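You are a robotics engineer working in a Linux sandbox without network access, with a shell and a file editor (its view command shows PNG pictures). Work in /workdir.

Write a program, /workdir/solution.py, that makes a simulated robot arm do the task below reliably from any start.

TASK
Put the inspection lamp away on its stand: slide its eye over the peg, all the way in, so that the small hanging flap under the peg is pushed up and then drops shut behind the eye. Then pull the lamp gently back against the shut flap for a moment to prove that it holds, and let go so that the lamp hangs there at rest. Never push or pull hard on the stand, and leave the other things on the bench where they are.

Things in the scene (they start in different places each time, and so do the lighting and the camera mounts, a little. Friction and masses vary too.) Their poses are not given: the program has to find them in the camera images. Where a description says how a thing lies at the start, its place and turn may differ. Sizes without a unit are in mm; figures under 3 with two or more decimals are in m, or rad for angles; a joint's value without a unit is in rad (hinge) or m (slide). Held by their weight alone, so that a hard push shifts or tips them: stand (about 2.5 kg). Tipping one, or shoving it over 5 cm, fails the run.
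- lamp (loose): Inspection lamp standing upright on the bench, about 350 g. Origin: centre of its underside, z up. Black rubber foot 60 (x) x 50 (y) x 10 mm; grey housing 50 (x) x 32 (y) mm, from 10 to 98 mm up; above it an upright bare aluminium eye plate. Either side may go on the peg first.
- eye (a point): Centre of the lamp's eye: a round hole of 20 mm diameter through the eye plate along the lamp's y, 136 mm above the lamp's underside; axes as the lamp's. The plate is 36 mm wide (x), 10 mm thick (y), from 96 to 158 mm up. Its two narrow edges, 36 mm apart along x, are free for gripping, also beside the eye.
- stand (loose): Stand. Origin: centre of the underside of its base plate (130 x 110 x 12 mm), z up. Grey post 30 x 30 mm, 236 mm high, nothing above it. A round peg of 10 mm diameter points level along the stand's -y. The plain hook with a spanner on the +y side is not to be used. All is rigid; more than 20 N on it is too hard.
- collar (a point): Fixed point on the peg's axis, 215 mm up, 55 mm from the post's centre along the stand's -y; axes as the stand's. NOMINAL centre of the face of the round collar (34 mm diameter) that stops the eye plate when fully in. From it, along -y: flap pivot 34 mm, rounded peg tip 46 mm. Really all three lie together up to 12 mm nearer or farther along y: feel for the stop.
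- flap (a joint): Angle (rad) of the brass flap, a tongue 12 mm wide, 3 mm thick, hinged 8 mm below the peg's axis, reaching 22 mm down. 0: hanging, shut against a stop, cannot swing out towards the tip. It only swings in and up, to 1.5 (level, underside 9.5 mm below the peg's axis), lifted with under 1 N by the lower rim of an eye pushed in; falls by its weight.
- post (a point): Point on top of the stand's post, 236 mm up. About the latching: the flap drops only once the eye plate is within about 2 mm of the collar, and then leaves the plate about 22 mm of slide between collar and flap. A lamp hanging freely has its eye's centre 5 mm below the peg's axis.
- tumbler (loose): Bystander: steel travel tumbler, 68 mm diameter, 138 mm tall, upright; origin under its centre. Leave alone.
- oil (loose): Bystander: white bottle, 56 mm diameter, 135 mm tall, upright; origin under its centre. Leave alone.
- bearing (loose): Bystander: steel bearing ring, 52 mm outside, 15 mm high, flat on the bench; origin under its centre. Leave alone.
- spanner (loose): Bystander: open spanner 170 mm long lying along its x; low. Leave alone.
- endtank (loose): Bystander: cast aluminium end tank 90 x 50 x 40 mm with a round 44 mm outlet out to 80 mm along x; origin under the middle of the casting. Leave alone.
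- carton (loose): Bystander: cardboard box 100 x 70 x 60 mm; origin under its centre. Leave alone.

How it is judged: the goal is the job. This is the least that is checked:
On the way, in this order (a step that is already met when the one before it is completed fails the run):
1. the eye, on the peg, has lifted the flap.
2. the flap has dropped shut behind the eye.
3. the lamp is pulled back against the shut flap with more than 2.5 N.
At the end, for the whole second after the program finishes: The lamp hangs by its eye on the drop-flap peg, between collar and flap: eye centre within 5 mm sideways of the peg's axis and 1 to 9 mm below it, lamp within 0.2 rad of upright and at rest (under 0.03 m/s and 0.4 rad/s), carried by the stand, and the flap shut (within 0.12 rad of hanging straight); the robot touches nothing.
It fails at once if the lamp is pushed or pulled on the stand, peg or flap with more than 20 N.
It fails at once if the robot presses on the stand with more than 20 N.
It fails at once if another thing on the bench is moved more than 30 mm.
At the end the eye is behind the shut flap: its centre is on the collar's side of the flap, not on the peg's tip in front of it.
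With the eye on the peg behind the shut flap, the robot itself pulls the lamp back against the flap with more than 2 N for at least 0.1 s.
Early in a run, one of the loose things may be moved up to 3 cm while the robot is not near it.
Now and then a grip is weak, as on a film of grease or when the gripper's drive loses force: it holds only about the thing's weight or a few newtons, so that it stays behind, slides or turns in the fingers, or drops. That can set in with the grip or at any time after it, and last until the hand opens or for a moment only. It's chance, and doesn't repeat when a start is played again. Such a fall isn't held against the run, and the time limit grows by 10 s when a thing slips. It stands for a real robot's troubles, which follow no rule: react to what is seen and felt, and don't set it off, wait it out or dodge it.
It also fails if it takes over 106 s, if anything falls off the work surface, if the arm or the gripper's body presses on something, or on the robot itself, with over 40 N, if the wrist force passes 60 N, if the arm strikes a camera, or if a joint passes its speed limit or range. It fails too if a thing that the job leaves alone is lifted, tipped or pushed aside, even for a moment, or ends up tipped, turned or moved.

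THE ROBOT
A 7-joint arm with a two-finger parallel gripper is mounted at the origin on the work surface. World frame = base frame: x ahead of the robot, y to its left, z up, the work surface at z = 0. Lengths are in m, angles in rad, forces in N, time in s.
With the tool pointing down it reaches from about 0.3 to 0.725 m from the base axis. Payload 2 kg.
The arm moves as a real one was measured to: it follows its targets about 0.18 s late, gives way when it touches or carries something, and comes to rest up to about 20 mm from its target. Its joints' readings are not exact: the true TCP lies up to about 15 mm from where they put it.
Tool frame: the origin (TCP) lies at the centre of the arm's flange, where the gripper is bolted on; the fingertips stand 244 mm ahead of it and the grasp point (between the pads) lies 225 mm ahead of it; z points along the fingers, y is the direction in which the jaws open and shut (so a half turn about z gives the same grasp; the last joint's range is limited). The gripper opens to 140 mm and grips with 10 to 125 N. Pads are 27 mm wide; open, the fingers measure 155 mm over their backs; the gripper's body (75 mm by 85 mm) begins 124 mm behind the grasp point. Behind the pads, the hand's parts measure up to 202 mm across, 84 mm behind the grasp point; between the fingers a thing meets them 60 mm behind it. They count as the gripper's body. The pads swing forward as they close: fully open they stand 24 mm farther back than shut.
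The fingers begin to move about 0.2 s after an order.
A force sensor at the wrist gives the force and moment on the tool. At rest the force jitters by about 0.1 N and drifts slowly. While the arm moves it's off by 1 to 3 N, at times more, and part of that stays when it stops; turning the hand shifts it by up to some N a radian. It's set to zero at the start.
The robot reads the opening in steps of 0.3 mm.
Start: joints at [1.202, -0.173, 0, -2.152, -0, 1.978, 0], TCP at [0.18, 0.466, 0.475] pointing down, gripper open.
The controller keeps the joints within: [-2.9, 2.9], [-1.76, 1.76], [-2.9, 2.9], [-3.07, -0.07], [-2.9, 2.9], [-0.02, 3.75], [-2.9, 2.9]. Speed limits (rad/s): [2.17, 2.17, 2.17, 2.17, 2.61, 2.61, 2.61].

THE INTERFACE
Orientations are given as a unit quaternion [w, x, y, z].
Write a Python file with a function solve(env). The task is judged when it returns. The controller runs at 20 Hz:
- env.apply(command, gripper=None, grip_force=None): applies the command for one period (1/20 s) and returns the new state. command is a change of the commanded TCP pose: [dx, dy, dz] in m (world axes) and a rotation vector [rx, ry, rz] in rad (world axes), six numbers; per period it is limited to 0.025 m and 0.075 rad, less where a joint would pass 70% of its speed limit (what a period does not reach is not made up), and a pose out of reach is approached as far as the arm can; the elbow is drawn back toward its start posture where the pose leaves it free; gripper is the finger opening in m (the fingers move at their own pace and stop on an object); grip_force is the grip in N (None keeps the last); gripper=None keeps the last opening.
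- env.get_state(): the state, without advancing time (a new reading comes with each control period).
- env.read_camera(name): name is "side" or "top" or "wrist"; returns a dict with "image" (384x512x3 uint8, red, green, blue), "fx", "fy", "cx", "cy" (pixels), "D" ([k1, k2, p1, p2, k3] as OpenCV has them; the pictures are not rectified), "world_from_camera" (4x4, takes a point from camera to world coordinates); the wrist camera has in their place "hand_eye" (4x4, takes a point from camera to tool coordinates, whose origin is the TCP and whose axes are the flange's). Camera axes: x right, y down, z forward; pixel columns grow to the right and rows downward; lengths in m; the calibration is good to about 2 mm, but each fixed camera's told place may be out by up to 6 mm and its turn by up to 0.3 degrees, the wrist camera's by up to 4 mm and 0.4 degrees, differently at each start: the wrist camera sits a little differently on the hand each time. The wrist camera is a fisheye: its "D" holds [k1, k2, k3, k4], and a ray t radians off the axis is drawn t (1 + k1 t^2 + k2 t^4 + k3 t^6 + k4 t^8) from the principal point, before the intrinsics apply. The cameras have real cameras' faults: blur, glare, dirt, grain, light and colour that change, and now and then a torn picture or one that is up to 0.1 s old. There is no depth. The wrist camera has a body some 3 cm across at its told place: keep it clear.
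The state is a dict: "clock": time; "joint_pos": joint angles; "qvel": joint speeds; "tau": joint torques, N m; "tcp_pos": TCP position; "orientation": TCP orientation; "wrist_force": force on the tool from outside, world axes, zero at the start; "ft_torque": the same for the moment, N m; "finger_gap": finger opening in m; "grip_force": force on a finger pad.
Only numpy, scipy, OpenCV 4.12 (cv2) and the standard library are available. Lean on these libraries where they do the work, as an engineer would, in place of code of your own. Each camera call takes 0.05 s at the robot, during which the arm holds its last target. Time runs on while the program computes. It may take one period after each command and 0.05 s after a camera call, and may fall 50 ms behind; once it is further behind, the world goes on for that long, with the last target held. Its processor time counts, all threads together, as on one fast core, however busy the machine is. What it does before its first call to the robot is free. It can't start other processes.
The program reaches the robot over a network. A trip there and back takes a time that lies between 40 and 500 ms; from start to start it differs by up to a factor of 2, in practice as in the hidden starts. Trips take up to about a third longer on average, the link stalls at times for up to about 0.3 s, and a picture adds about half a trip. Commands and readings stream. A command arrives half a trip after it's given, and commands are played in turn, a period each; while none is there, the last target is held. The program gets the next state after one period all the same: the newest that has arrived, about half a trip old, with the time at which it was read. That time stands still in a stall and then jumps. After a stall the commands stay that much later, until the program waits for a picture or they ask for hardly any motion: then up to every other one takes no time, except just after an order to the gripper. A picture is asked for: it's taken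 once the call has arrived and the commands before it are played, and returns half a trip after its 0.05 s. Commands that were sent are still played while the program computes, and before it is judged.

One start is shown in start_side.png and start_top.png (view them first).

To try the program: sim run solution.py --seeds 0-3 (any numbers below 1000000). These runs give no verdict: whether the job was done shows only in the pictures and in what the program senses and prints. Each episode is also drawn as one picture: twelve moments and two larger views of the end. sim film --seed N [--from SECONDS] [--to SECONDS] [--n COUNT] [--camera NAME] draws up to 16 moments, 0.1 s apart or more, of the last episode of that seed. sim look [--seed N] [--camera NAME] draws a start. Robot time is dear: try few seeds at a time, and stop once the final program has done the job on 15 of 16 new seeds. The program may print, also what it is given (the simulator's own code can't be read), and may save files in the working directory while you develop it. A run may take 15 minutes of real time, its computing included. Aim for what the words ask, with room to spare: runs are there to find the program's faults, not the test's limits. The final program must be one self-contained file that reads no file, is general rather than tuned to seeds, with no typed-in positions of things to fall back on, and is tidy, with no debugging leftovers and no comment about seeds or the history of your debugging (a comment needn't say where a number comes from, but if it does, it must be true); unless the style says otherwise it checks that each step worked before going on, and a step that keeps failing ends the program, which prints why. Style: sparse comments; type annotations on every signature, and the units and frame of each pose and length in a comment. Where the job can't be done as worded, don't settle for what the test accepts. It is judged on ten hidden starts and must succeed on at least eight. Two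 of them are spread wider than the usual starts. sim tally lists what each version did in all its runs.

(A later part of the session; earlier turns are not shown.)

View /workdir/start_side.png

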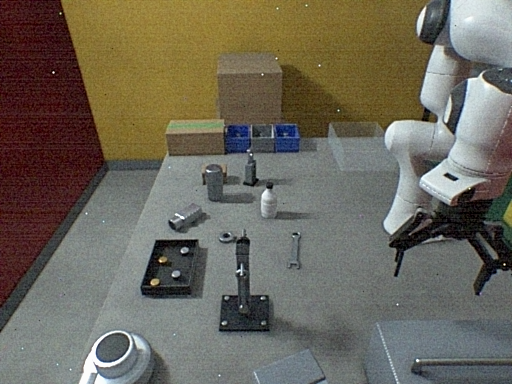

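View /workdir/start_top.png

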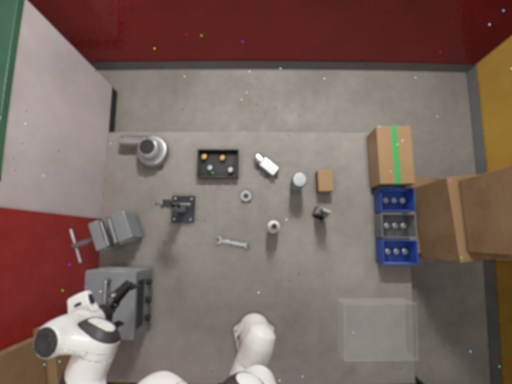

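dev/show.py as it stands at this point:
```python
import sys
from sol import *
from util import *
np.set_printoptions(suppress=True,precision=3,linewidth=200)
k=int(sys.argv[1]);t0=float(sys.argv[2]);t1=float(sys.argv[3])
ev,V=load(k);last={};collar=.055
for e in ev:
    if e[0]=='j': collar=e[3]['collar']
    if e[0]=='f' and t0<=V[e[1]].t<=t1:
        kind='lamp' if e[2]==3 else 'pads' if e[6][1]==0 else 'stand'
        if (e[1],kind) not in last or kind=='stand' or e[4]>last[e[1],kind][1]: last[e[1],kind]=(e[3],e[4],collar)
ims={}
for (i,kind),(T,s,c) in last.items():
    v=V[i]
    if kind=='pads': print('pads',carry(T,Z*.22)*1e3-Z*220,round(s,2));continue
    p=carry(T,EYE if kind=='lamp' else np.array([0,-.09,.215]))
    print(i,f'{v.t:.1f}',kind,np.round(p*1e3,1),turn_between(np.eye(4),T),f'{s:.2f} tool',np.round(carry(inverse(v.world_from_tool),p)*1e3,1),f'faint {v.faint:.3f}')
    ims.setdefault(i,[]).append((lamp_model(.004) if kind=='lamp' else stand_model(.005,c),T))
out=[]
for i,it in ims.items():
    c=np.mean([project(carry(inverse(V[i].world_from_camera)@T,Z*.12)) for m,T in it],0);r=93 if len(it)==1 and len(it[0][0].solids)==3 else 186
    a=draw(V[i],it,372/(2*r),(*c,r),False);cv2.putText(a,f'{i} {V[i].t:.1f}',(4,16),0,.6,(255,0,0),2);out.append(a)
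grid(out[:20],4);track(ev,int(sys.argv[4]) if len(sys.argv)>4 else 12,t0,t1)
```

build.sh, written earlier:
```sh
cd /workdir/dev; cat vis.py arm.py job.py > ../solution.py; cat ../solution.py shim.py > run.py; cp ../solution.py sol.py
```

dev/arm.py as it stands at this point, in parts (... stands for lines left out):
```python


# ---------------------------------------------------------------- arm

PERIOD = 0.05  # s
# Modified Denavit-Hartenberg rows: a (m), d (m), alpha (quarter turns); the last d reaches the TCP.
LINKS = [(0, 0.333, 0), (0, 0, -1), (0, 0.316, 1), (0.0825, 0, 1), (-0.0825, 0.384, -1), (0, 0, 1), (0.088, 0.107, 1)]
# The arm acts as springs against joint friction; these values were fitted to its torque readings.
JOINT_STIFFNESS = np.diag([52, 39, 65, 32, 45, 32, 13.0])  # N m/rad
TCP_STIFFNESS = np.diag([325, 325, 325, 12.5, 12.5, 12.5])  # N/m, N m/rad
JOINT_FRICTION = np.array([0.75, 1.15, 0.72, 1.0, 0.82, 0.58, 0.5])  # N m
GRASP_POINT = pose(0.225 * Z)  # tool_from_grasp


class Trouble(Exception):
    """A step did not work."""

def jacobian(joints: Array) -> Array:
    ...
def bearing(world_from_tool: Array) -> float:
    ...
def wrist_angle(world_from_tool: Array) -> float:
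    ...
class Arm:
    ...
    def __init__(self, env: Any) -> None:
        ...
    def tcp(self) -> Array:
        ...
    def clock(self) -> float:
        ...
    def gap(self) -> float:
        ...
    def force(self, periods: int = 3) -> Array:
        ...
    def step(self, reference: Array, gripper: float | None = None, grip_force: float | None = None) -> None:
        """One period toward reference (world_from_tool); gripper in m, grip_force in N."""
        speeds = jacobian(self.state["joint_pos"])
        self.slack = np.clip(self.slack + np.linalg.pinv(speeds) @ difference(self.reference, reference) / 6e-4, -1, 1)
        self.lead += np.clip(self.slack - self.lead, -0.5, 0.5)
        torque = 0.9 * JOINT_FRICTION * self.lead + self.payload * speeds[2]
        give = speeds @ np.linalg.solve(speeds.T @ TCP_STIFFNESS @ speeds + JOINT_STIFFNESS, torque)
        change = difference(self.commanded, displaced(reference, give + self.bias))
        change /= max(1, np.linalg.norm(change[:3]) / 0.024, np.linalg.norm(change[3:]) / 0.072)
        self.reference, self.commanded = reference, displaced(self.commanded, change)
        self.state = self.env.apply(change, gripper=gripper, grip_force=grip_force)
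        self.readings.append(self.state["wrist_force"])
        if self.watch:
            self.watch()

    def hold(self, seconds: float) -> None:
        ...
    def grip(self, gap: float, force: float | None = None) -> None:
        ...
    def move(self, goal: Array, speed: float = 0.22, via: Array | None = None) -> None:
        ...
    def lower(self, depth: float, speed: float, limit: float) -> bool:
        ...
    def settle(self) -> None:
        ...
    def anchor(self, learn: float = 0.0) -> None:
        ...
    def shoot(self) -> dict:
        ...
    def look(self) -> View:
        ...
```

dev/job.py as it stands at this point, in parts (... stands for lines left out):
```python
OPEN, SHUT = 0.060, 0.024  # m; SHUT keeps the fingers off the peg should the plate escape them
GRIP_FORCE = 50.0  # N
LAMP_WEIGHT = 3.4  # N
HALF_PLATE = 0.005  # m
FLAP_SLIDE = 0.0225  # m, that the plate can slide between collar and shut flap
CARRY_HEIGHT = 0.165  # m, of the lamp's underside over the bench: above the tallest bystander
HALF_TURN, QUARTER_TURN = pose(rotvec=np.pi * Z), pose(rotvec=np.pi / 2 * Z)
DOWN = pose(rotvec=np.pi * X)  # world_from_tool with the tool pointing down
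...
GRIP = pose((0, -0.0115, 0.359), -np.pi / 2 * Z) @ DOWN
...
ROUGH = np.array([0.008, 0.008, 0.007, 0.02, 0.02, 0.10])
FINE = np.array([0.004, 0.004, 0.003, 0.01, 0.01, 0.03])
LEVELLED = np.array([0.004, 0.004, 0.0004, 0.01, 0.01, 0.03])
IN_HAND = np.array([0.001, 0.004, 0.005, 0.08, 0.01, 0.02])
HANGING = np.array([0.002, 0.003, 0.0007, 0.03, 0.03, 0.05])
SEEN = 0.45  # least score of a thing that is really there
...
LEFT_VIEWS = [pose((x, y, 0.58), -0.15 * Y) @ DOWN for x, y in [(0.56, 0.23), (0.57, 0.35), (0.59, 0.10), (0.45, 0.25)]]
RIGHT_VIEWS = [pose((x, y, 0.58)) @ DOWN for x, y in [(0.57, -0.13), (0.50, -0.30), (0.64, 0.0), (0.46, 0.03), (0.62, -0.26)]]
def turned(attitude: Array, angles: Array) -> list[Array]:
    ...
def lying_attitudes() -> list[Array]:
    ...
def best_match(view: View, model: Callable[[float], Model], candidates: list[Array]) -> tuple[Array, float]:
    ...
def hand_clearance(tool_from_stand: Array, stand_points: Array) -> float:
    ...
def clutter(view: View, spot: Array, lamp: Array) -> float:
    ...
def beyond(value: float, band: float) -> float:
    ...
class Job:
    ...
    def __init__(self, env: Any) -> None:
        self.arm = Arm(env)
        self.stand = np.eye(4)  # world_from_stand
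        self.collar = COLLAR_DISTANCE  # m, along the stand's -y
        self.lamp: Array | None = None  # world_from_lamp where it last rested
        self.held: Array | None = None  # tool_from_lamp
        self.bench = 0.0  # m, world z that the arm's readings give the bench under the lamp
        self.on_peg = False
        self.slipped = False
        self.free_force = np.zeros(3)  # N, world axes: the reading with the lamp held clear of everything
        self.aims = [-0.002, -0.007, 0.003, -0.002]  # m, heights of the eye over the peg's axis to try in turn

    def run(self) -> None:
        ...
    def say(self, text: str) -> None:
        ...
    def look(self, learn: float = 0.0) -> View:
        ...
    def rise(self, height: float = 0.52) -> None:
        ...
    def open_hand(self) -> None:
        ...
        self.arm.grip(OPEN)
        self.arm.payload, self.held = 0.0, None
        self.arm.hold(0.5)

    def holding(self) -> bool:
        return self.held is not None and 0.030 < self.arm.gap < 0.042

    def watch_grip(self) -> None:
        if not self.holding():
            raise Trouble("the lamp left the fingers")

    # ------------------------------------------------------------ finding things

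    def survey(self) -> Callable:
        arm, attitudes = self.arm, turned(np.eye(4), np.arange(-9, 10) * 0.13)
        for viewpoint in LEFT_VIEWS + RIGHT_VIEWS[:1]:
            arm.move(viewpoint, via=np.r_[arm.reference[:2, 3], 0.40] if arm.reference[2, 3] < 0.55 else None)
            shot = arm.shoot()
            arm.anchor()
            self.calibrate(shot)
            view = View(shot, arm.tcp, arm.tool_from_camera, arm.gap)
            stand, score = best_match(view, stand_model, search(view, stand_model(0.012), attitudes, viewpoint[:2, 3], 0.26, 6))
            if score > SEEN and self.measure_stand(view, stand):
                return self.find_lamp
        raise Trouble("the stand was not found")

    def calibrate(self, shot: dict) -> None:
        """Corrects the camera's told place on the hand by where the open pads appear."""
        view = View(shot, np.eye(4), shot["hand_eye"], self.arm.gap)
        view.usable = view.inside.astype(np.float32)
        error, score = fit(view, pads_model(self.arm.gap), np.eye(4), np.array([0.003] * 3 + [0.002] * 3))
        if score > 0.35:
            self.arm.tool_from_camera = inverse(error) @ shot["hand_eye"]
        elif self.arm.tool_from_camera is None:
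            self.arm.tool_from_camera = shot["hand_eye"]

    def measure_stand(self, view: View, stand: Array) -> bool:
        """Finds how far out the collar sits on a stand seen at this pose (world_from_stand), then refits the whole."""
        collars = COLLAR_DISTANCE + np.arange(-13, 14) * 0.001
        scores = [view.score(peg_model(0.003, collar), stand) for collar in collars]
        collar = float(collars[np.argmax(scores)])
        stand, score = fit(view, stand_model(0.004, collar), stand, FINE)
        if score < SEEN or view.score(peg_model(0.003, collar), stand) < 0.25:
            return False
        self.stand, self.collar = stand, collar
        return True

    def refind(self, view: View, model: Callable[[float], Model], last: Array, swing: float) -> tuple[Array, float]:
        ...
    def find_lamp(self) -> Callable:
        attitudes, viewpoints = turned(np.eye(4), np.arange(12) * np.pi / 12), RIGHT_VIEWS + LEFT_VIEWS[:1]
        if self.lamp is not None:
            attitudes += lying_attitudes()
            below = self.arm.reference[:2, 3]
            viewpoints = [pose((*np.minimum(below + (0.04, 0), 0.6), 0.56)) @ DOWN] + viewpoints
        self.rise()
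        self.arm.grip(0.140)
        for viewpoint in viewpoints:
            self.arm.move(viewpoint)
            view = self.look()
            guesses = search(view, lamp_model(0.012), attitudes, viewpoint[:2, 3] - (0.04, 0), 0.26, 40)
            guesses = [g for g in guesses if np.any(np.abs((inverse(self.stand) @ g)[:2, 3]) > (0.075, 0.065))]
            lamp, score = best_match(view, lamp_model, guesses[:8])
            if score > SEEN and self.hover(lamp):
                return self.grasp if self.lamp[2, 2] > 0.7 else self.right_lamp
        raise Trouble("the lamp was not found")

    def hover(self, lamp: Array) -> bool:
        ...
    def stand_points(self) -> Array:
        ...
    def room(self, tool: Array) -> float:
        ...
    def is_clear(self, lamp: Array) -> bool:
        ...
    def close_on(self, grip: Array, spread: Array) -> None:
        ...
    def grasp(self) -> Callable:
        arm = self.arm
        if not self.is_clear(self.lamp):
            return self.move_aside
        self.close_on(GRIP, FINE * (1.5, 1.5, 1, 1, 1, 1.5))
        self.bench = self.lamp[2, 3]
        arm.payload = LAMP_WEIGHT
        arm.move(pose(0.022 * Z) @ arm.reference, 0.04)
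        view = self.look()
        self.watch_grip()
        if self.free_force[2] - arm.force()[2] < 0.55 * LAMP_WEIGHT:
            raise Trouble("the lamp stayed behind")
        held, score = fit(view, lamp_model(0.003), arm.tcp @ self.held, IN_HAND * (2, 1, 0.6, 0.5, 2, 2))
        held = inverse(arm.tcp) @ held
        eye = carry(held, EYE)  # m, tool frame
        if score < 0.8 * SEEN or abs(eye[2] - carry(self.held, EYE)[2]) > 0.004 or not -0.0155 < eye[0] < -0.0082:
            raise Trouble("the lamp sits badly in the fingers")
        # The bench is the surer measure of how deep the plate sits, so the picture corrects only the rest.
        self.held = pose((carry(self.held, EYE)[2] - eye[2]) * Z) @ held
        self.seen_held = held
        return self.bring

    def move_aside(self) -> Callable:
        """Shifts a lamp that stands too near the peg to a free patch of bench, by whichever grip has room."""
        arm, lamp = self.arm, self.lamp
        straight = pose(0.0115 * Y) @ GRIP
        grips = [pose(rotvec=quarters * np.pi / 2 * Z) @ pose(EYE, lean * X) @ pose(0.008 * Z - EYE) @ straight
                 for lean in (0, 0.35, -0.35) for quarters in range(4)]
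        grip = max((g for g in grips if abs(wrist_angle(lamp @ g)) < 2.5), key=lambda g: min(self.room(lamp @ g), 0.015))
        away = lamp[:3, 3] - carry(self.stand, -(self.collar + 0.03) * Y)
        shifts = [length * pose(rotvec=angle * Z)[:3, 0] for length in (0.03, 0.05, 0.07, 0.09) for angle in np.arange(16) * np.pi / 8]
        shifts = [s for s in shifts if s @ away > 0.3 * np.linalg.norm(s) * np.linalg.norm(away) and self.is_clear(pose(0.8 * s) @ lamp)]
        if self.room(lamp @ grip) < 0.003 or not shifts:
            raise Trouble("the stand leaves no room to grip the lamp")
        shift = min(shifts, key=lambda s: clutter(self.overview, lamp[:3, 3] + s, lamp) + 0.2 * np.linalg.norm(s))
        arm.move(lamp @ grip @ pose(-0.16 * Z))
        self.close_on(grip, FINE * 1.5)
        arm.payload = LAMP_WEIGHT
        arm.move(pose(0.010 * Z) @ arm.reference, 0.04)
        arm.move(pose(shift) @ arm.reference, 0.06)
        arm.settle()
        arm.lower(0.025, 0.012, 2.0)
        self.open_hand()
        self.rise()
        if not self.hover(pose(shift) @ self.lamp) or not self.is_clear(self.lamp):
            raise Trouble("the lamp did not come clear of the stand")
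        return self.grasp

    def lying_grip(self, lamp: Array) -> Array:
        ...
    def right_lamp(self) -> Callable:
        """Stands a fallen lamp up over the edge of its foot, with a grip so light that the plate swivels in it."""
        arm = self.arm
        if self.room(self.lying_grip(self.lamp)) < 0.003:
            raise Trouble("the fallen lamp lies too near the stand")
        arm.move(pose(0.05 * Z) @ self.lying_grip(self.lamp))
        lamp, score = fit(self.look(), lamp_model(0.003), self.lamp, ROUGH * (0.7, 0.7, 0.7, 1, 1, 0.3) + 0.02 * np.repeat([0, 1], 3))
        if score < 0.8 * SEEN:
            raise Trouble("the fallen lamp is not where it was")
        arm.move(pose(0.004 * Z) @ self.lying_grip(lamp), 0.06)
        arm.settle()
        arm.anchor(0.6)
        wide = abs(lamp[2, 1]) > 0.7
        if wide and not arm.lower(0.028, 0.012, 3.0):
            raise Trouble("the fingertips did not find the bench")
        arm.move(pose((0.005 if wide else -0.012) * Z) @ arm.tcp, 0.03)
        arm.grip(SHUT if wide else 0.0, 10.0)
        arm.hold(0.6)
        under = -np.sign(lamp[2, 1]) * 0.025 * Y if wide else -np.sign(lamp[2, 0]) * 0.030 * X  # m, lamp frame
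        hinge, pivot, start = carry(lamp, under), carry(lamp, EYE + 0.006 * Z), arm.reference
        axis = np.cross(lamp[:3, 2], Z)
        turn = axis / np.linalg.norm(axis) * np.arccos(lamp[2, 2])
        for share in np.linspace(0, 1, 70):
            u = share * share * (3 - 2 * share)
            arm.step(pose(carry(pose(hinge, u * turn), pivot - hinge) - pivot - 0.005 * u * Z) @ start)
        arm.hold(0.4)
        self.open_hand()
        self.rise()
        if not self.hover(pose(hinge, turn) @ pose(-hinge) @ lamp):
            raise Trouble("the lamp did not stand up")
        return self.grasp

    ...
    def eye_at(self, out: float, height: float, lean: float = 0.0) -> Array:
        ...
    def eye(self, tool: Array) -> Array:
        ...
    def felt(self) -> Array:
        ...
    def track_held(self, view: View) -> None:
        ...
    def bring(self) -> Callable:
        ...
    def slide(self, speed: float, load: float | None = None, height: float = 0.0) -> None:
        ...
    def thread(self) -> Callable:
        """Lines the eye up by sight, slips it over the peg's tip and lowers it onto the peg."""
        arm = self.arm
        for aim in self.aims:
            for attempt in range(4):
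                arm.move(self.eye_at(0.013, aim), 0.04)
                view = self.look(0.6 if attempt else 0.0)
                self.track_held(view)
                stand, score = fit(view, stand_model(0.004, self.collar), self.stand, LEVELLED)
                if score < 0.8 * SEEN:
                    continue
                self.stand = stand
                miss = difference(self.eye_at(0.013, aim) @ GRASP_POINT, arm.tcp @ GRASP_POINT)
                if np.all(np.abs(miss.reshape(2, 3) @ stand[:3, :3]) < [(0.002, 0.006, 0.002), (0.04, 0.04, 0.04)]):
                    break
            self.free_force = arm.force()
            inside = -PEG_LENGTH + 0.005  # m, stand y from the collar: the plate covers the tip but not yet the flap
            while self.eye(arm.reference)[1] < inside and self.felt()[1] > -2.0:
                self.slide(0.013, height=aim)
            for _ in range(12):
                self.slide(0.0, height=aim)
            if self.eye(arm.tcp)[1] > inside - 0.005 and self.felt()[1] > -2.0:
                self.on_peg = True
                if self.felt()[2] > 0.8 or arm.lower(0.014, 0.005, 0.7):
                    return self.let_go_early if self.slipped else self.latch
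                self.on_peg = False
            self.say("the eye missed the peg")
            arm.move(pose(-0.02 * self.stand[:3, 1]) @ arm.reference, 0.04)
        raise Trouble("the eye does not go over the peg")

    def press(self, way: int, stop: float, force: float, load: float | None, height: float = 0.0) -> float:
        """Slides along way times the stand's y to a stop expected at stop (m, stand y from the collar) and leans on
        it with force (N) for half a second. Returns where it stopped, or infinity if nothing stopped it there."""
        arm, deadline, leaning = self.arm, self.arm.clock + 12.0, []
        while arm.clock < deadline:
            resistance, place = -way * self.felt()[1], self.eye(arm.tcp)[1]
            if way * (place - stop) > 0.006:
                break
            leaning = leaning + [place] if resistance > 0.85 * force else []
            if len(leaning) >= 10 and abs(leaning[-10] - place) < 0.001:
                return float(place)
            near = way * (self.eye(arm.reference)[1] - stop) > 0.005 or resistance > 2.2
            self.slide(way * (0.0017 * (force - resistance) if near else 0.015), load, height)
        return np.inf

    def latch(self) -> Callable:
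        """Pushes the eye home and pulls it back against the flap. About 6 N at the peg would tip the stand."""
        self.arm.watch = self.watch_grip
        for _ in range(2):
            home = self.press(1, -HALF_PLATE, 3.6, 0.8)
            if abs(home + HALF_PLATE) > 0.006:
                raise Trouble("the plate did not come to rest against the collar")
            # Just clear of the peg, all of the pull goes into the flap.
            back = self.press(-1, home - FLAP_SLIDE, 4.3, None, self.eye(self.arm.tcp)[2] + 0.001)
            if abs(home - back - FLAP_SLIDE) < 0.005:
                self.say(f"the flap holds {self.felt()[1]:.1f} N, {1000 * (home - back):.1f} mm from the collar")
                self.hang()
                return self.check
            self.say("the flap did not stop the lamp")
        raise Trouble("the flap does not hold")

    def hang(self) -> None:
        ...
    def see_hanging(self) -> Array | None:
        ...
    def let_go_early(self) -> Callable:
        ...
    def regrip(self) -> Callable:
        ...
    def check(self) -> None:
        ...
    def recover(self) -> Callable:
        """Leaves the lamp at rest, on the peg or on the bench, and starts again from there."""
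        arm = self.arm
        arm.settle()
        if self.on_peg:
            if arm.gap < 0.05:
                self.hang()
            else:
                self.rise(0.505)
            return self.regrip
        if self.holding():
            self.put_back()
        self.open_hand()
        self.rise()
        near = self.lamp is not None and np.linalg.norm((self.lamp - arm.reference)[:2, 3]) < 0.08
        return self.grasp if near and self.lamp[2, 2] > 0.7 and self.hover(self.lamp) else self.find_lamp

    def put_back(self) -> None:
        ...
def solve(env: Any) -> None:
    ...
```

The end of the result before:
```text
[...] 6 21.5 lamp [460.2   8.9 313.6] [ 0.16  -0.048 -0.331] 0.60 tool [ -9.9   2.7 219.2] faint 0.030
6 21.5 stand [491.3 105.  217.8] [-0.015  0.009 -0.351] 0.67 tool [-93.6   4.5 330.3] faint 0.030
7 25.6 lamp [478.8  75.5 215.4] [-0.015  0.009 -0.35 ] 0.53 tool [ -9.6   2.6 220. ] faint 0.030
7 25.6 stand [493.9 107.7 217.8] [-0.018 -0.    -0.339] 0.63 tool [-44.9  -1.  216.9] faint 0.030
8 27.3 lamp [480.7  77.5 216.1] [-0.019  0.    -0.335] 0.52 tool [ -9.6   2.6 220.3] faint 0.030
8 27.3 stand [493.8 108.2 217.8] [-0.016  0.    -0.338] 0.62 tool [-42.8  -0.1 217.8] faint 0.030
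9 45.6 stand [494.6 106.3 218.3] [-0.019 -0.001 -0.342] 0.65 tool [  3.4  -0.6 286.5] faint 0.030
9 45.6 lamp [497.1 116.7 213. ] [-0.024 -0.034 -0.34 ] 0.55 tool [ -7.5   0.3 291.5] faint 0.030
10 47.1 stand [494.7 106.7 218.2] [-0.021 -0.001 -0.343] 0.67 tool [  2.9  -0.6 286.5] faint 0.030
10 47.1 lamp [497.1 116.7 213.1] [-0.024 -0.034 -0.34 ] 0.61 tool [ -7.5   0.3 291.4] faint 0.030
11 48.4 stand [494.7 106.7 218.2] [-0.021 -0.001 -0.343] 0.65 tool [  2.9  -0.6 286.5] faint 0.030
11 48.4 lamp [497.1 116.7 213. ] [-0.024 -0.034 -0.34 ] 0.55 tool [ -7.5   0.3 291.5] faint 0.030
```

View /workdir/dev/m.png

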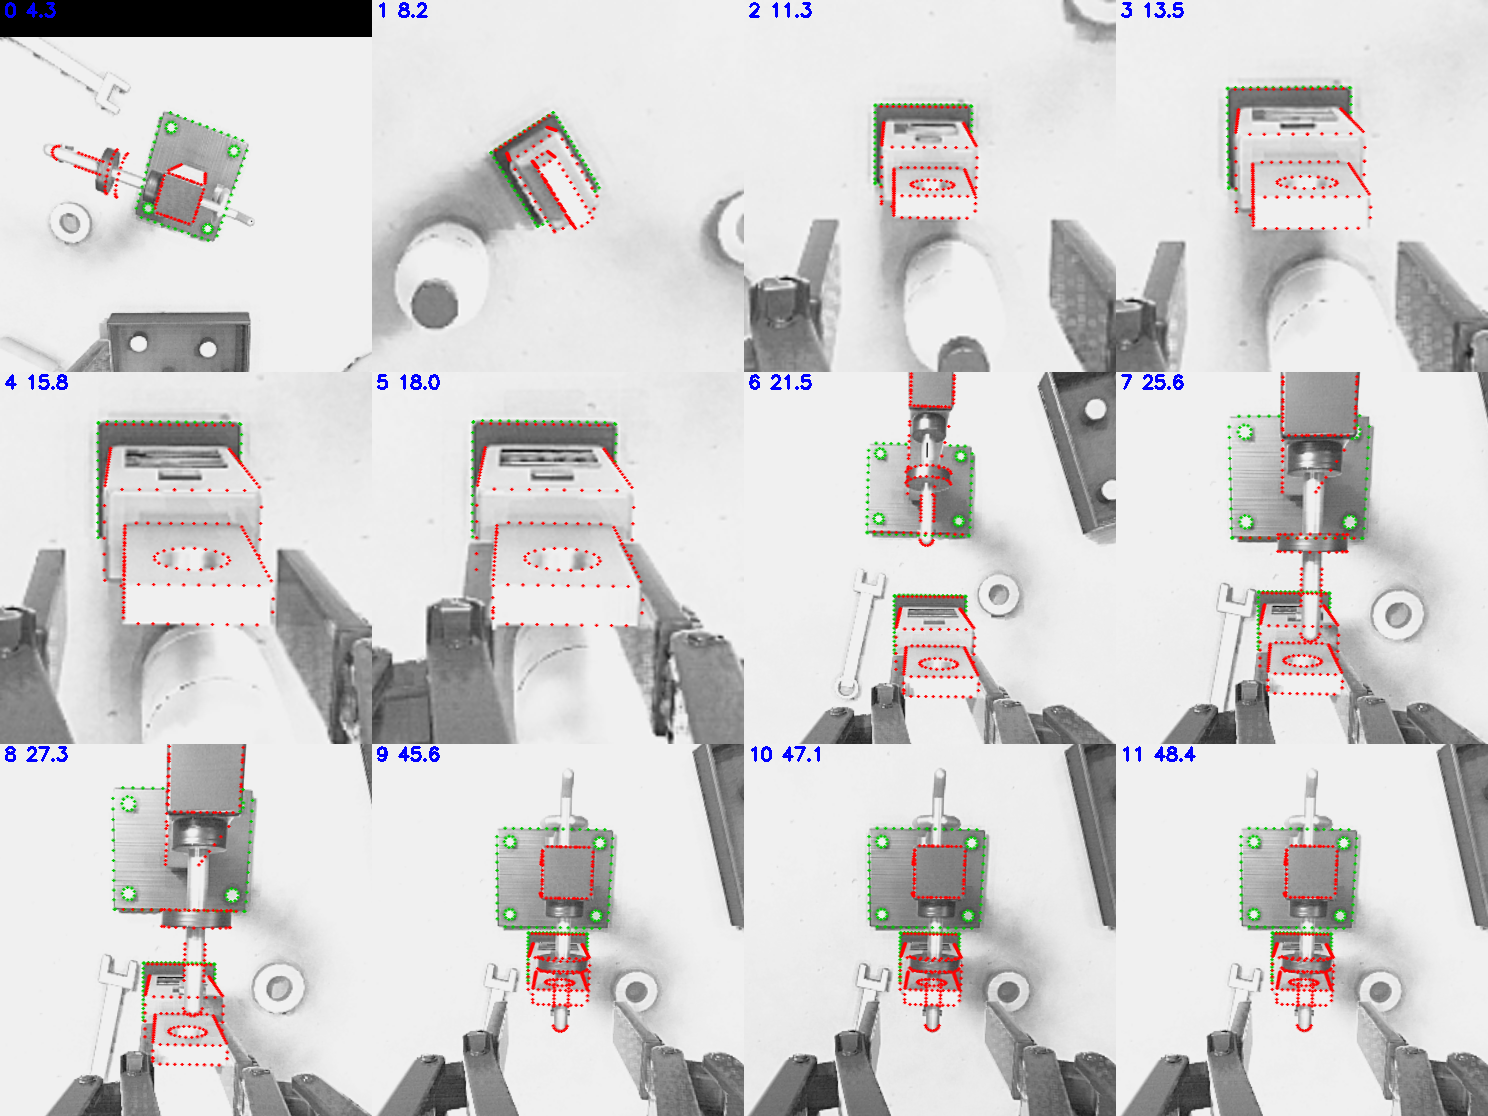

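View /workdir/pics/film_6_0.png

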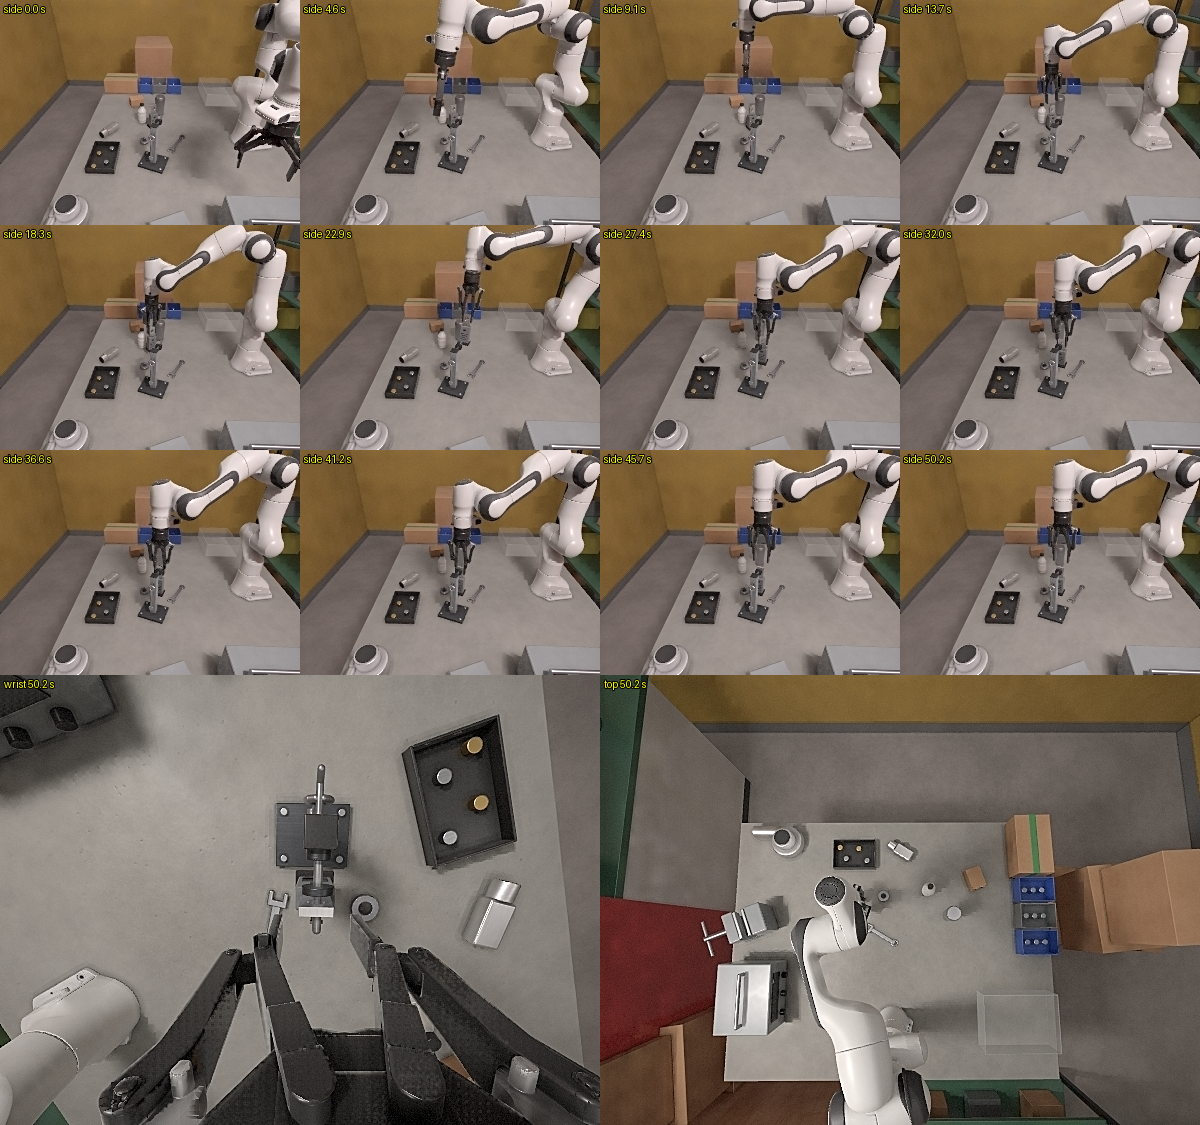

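```bash
cd /workdir/dev; python3 - <<'E'
s=open('arm.py').read()
s=s.replace("these values were fitted to its torque readings.","these values were fitted to its torques and resting errors.")
s=s.replace("np.array([0.75, 1.15, 0.72, 1.0, 0.82, 0.58, 0.5])  # N m","np.array([0.42, 0.95, 0.0, 0.66, 0.78, 0.56, 0.42])  # N m\nOWN_SAG = 1.1  # N, downward: the load that the empty arm seems to carry")
s=s.replace("0.9 * JOINT_FRICTION * self.lead + self.payload * speeds[2]","JOINT_FRICTION * self.lead + (OWN_SAG + self.payload) * speeds[2]")
open('arm.py','w').write(s)
s=open('job.py').read()
a=s.index('    def calibrate');b=s.index('    def measure_stand')
s=s[:a]+'''    def look_wide(self) -> View:
        """A view with the hand wide open, which also corrects the camera's told place by where the pads appear."""
        arm = self.arm
        shot = arm.shoot()
        arm.anchor()
        if self.lamp is None:
            # The pads stay put from picture to picture, so in the mean the bench behind them fades.
            self.wide_pictures.append(shot["image"])
            mean = View({**shot, "image": np.mean(self.wide_pictures, 0).astype(np.uint8)}, np.eye(4), shot["hand_eye"], arm.gap)
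            mean.usable = mean.inside.astype(np.float32)
            error, score = fit(mean, pads_model(arm.gap), np.eye(4), np.array([0.003] * 3 + [0.002] * 3))
            arm.tool_from_camera = (inverse(error) if score > SEEN else np.eye(4)) @ shot["hand_eye"]
        return View(shot, arm.tcp, arm.tool_from_camera, arm.gap)

'''+s[b:]
s=s.replace('''            shot = arm.shoot()
            arm.anchor()
            self.calibrate(shot)
            view = View(shot, arm.tcp, arm.tool_from_camera, arm.gap)
''','''            view = self.look_wide()
''').replace('''            self.arm.move(viewpoint)
            view = self.look()
''','''            self.arm.move(viewpoint)
            view = self.look_wide()
''')
s=s.replace('''        self.on_peg = False
        self.slipped = False
''','''        self.on_peg = False
        self.slipped = False
        self.wide_pictures = [env.read_camera("wrist")["image"]]
''')
s=s.replace('''        self.held: Array | None = None  # tool_from_lamp
''','''        self.overview: View | None = None  # the lamp and its surroundings there
        self.held: Array | None = None  # tool_from_lamp
        self.seen_held = np.eye(4)  # tool_from_lamp by the picture alone, to tell slips by
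''')
s=s.replace('''        self.aims = [-0.002, -0.007, 0.003, -0.002]  # m, heights of the eye over the peg's axis to try in turn
''','').replace("        for aim in self.aims:","        for aim in (-0.002, -0.007, 0.003):  # m, heights of the eye over the peg's axis")
s=s.replace('''    def watch_grip(''','''    def weak(self) -> bool:
        return self.arm.state["grip_force"] < 0.6 * GRIP_FORCE

    def watch_grip(''')
s=s.replace('''        if self.free_force[2] - arm.force()[2] < 0.55 * LAMP_WEIGHT:
            raise Trouble("the lamp stayed behind")
''','''        if self.free_force[2] - arm.force()[2] < 0.6 * LAMP_WEIGHT:
            self.open_hand()
            raise Trouble("the lamp stayed behind")
        if self.weak():
            raise Trouble("the grip is weak")
''')
s=s.replace("if self.slipped else self.latch","if self.slipped or self.weak() else self.latch")
s=s.replace("0.0017 * (force - resistance)","0.0014 * (force - resistance)").replace("home - FLAP_SLIDE, 4.3,","home - FLAP_SLIDE, 4.2,")
s=s.replace('''        self.open_hand()
        self.rise()
        near =''','''        if arm.gap < 0.05:
            self.open_hand()
        self.rise()
        near =''')
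open('job.py','w').write(s)
E
sh build.sh
cat > fault_drop.py <<'E'


_step = Arm.step
_st = {'n': 0}
def _fstep(self, reference, gripper=None, grip_force=None):
    if _st['n'] == 0 and self.payload and self.watch and self.reference[2, 3] > .5 and abs(heading(self.reference) + 1.57) < .7 and DROP(self):
        _st['n'] = 1; print('INJECT drop', self.clock); self.env.apply(np.zeros(6), gripper=.05); self.env.apply(np.zeros(6)); self.env.apply(np.zeros(6)); self.env.apply(np.zeros(6)); gripper = SHUT
    _step(self, reference, gripper, grip_force)
Arm.step = _fstep
DROP = lambda a: a.reference[2, 2] > -.992
_s2 = solve
def solve(env):
    _st['n'] = 0; _s2(env)
E
cat run.py fault_drop.py > run_drop.py
cd ..; (sim run dev/run.py --seeds 55 > dev/o1.txt 2>&1 &  sim run dev/run.py --seeds 14 > dev/o2.txt 2>&1 & sim run dev/run_drop.py --seeds 5 > dev/o3.txt 2>&1; wait); cat dev/o[123].txt
```

```text
seed 55: ran (67.66 s, 4.22 s of it while the program computed)
  peaks (forces smoothed over 0.04 s; joint_speed as a share of its limit): {'wrist_N': 7.62, 'joint_speed': 0.35}
  printed:
      0.0 survey 
      4.8 find_lamp  stand [604. 146.   1.] -0.20 collar 0.055 bench 0.0
      11.5 grasp 
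      11.5 move_aside 
      28.6 grasp 
      35.1 bring tool eye [-14.4  -0.  222.9]
      41.5 thread eye [  1.  -84.5  36.5] F [-0.6  0.2 -3.9] stand [598. 145.  -5.] -0.20 collar 0.054 bench -2.2
      46.9 latch eye [ -1.2 -40.9  -4.1] F [-0.2 -0.   1.4]
      46.9 press eye [ -1.2 -40.9  -4.1] F [-0.2 -0.   1.4]
      51.6 press eye [ 0.3 -4.9 -3.1] F [ 0.2 -3.1  1.2]
    [ 56.6 s] the flap holds 3.8 N, 23.3 mm from the collar
      56.6 hang eye [  1.2 -28.2  -2.7] F [ 0.6  3.8 -0.8]
      62.3 check 
    [ 65.9 s] the lamp hangs latched on the peg
    log 6
seed 55 drawn, picture: /workdir/pics/film_8_55.png
1 run
seed 14: ran (49.43 s, 3.66 s of it while the program computed)
  peaks (forces smoothed over 0.04 s; joint_speed as a share of its limit): {'wrist_N': 5.81, 'joint_speed': 0.4}
  printed:
      0.0 survey 
      4.8 find_lamp  stand [480. 152.  -0.] 0.24 collar 0.058 bench 0.0
      11.8 grasp 
      18.2 bring tool eye [-13.6  -0.1 220.1]
      24.2 thread eye [ -0.3 -83.5  41.2] F [-0.2  0.6 -5. ] stand [458. 158.  -4.] 0.25 collar 0.056 bench -1.4
      29.5 latch eye [  0.5 -37.9  -3. ] F [-0.6 -1.   2.4]
      29.5 press eye [  0.5 -37.9  -3. ] F [-0.6 -1.   2.4]
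      32.9 press eye [ 0.3 -4.7 -2.6] F [ 0.4 -4.4  0.7]
    [ 37.5 s] the flap holds 4.0 N, 23.2 mm from the collar
      37.5 hang eye [ -1.5 -27.9  -2.6] F [-0.4  4.   0.4]
      44.2 check 
    [ 47.7 s] the lamp hangs latched on the peg
    log 5
seed 14 drawn, picture: /workdir/pics/film_9_14.png
1 run
seed 5: ran (66.11 s, 10.43 s of it while the program computed)
  peaks (forces smoothed over 0.04 s; joint_speed as a share of its limit): {'wrist_N': 4.61, 'joint_speed': 0.43}
  printed:
      0.0 survey 
      4.7 find_lamp  stand [488. 341.  -4.] -0.15 collar 0.044 bench 0.0
      13.6 grasp 
      20.2 bring tool eye [-12.2  -0.1 220.7]
    INJECT drop 23.0
    [ 23.5 s] bring: the lamp left the fingers
      23.5 recover eye [  59.  -248.9   88.2] F [-0.8  2.5 -3. ]
      25.1 find_lamp  stand [488. 341.  -4.] -0.15 collar 0.044 bench -2.9
      33.7 right_lamp 
    [ 33.7 s] right_lamp: the fallen lamp lies too near the stand
      33.7 recover 
      34.6 find_lamp  stand [488. 341.  -4.] -0.15 collar 0.044 bench -2.9
      43.9 right_lamp 
    [ 43.9 s] right_lamp: the fallen lamp lies too near the stand
      43.9 recover 
      44.8 find_lamp  stand [488. 341.  -4.] -0.15 collar 0.044 bench -2.9
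      53.9 right_lamp 
    [ 53.9 s] right_lamp: the fallen lamp lies too near the stand
      53.9 recover 
      55.2 find_lamp  stand [488. 341.  -4.] -0.15 collar 0.044 bench -2.9
      64.3 right_lamp 
    [ 64.3 s] right_lamp: the fallen lamp lies too near the stand
    [ 64.3 s] giving up: right_lamp keeps failing
    log 7
seed 5 drawn, picture: /workdir/pics/film_7_5.png
1 run
```

View /workdir/pics/film_7_5.png

View /workdir/pics/film_8_55.png

View /workdir/pics/film_9_14.png

```bash
cd /workdir/dev; python3 show.py 7 0 45
```

View /workdir/dev/m.png

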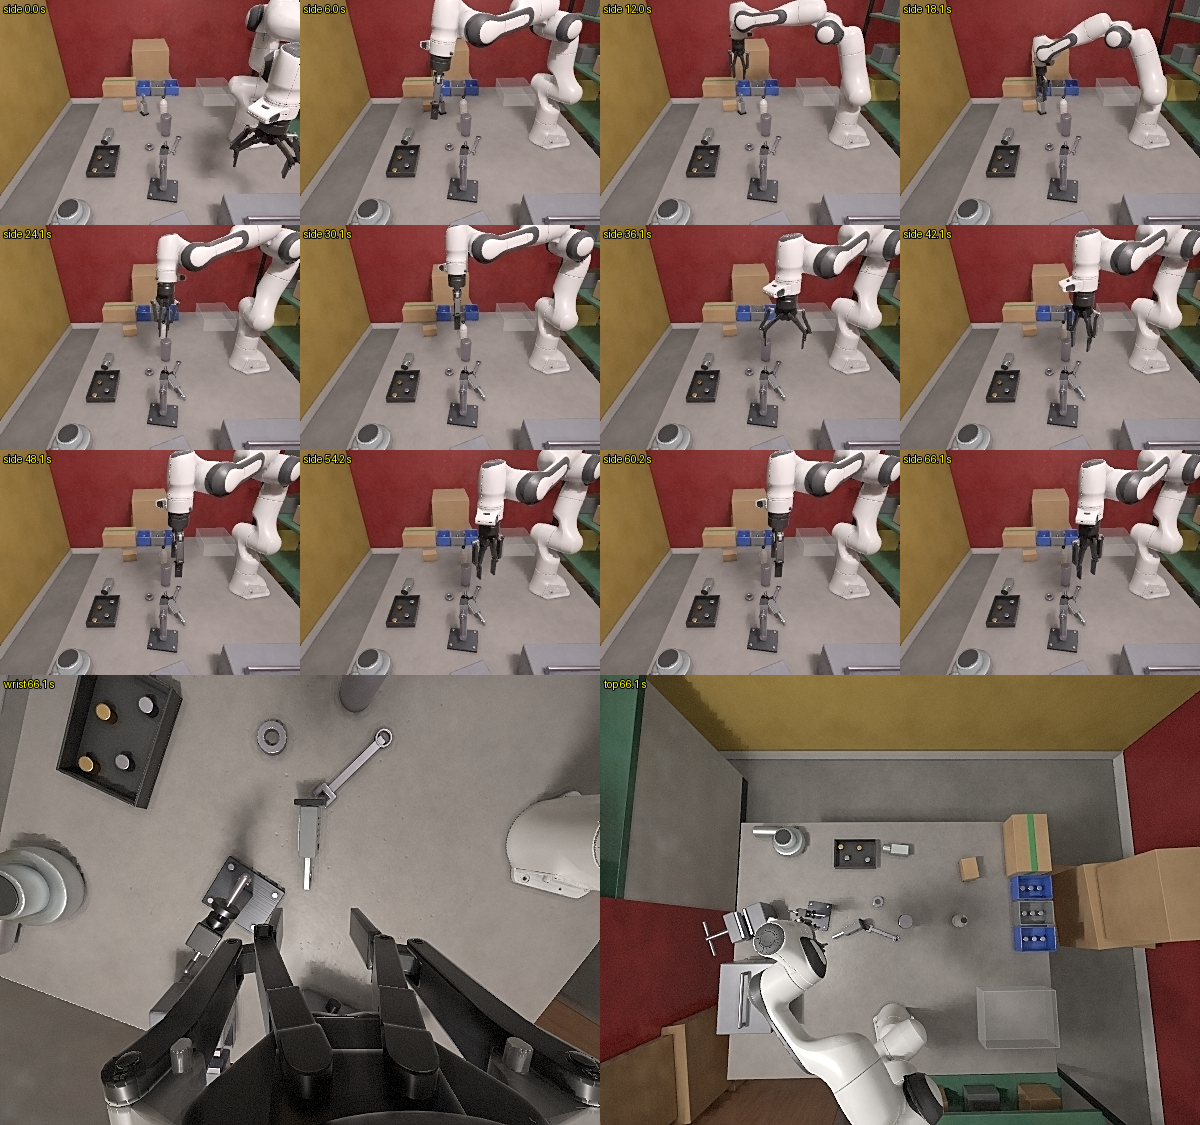

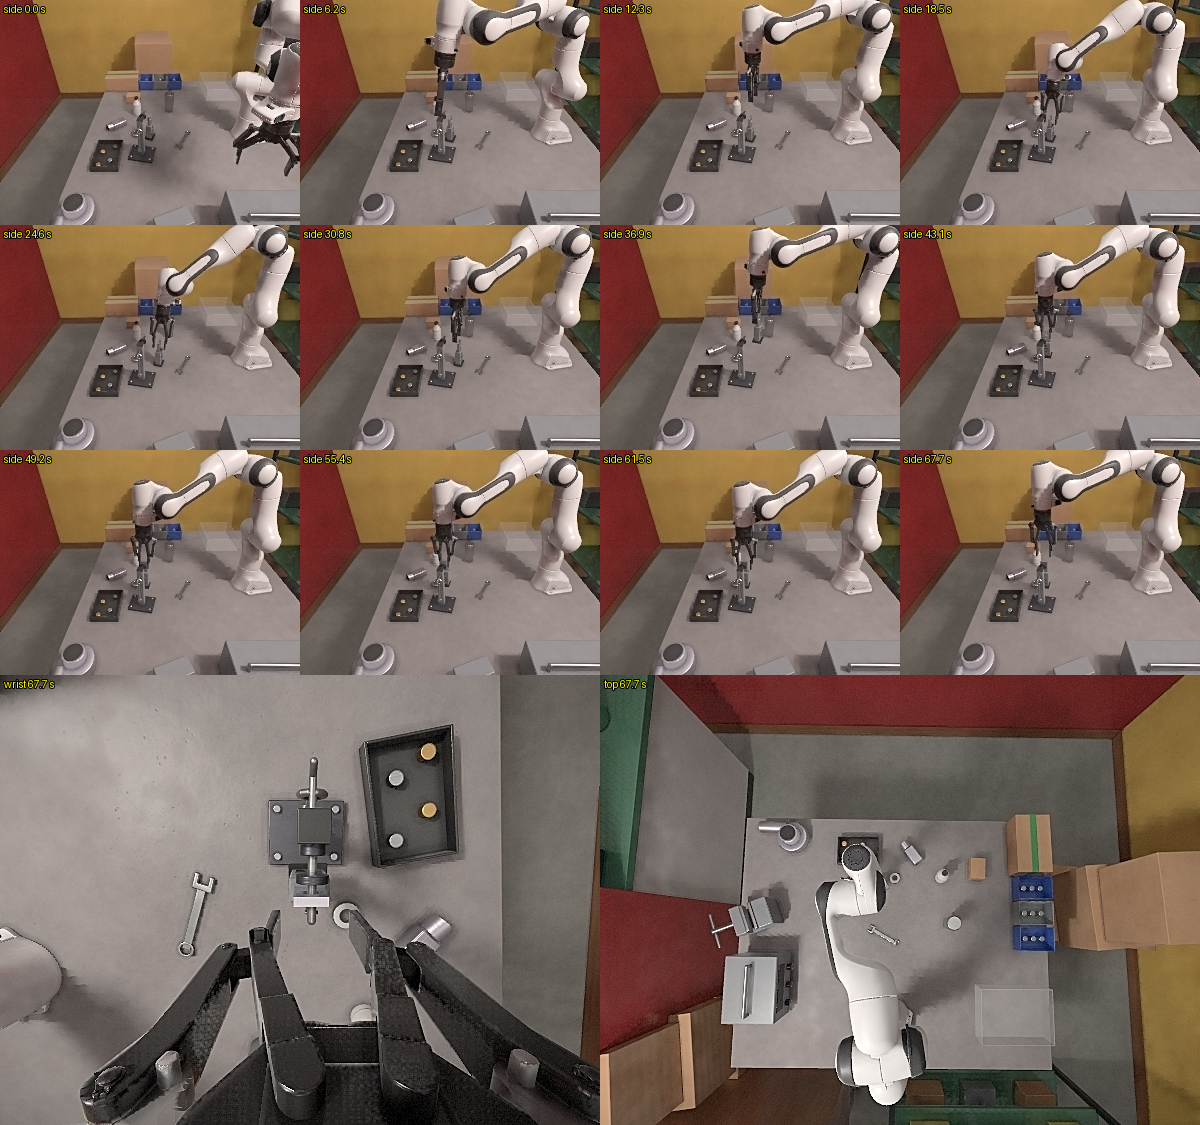

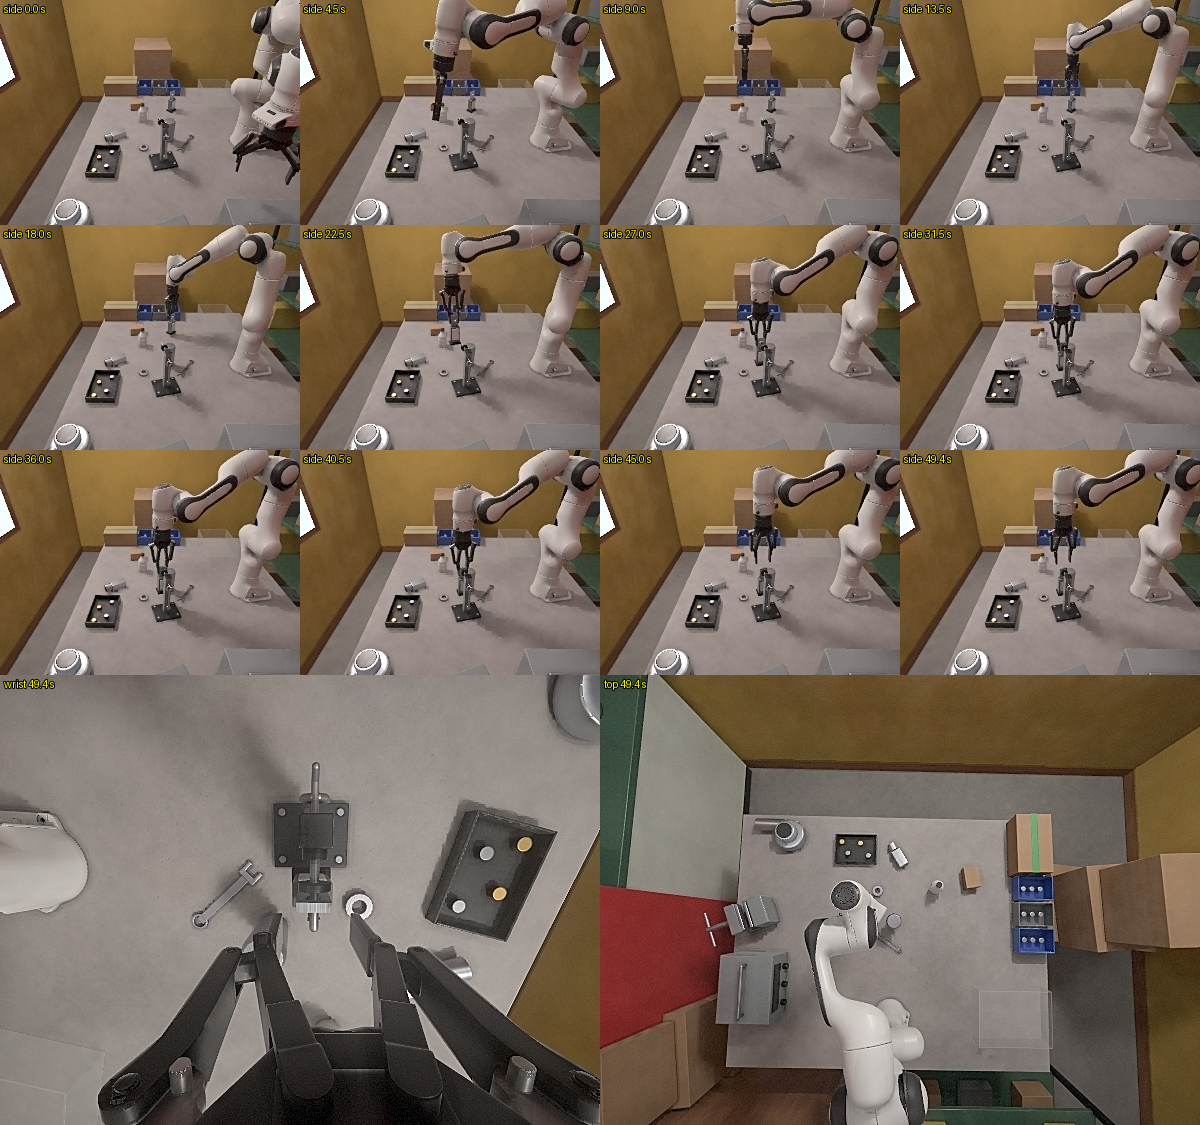

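```text
pads [-2.101 -0.296  0.348] 0.72
1 4.7 stand [472.2 256.  211.9] [-0.016 -0.01  -0.154] 0.75 tool [-148.   -24.   346.3] faint 0.030
pads [-1.926 -0.232  0.09 ] 0.67
2 8.6 lamp [ 597.5 -329.1  137.6] [-0.018  0.026  2.073] 0.74 tool [ 24.  199.2 440.6] faint 0.030
3 13.6 lamp [ 598.8 -326.2  133.5] [-0.021 -0.004 -1.077] 0.74 tool [ 18.5  -1.9 384.6] faint 0.030
4 15.8 lamp [ 598.8 -325.1  133.1] [-0.023  0.001 -1.081] 0.75 tool [-13.3   2.1 284.9] faint 0.030
5 18.1 lamp [ 600.3 -323.8  133.1] [-0.018  0.001 -1.077] 0.70 tool [-12.8  -0.8 220.7] faint 0.030
6 20.2 lamp [ 598.4 -325.1  158.9] [-0.034 -0.005 -1.067] 0.67 tool [-12.2  -0.1 220.4] faint 0.030
7 28.5 lamp [390.4 249.5  12.9] [-0.894 -1.505 -0.904] 0.66 tool [-115.6 -165.   546. ] faint 0.030
8 33.7 lamp [393.7 248.2  20.1] [-0.934 -1.465 -0.846] 0.74 tool [ -7.8   4.1 504. ] faint 0.030
9 38.4 lamp [393.9 249.6  21.1] [-0.859 -1.48  -0.908] 0.66 tool [-39.2   7.5 538.3] faint 0.030
10 43.9 lamp [393.1 248.5  17.9] [-0.945 -1.401 -0.846] 0.66 tool [ -7.9   1.1 514.6] faint 0.030
```

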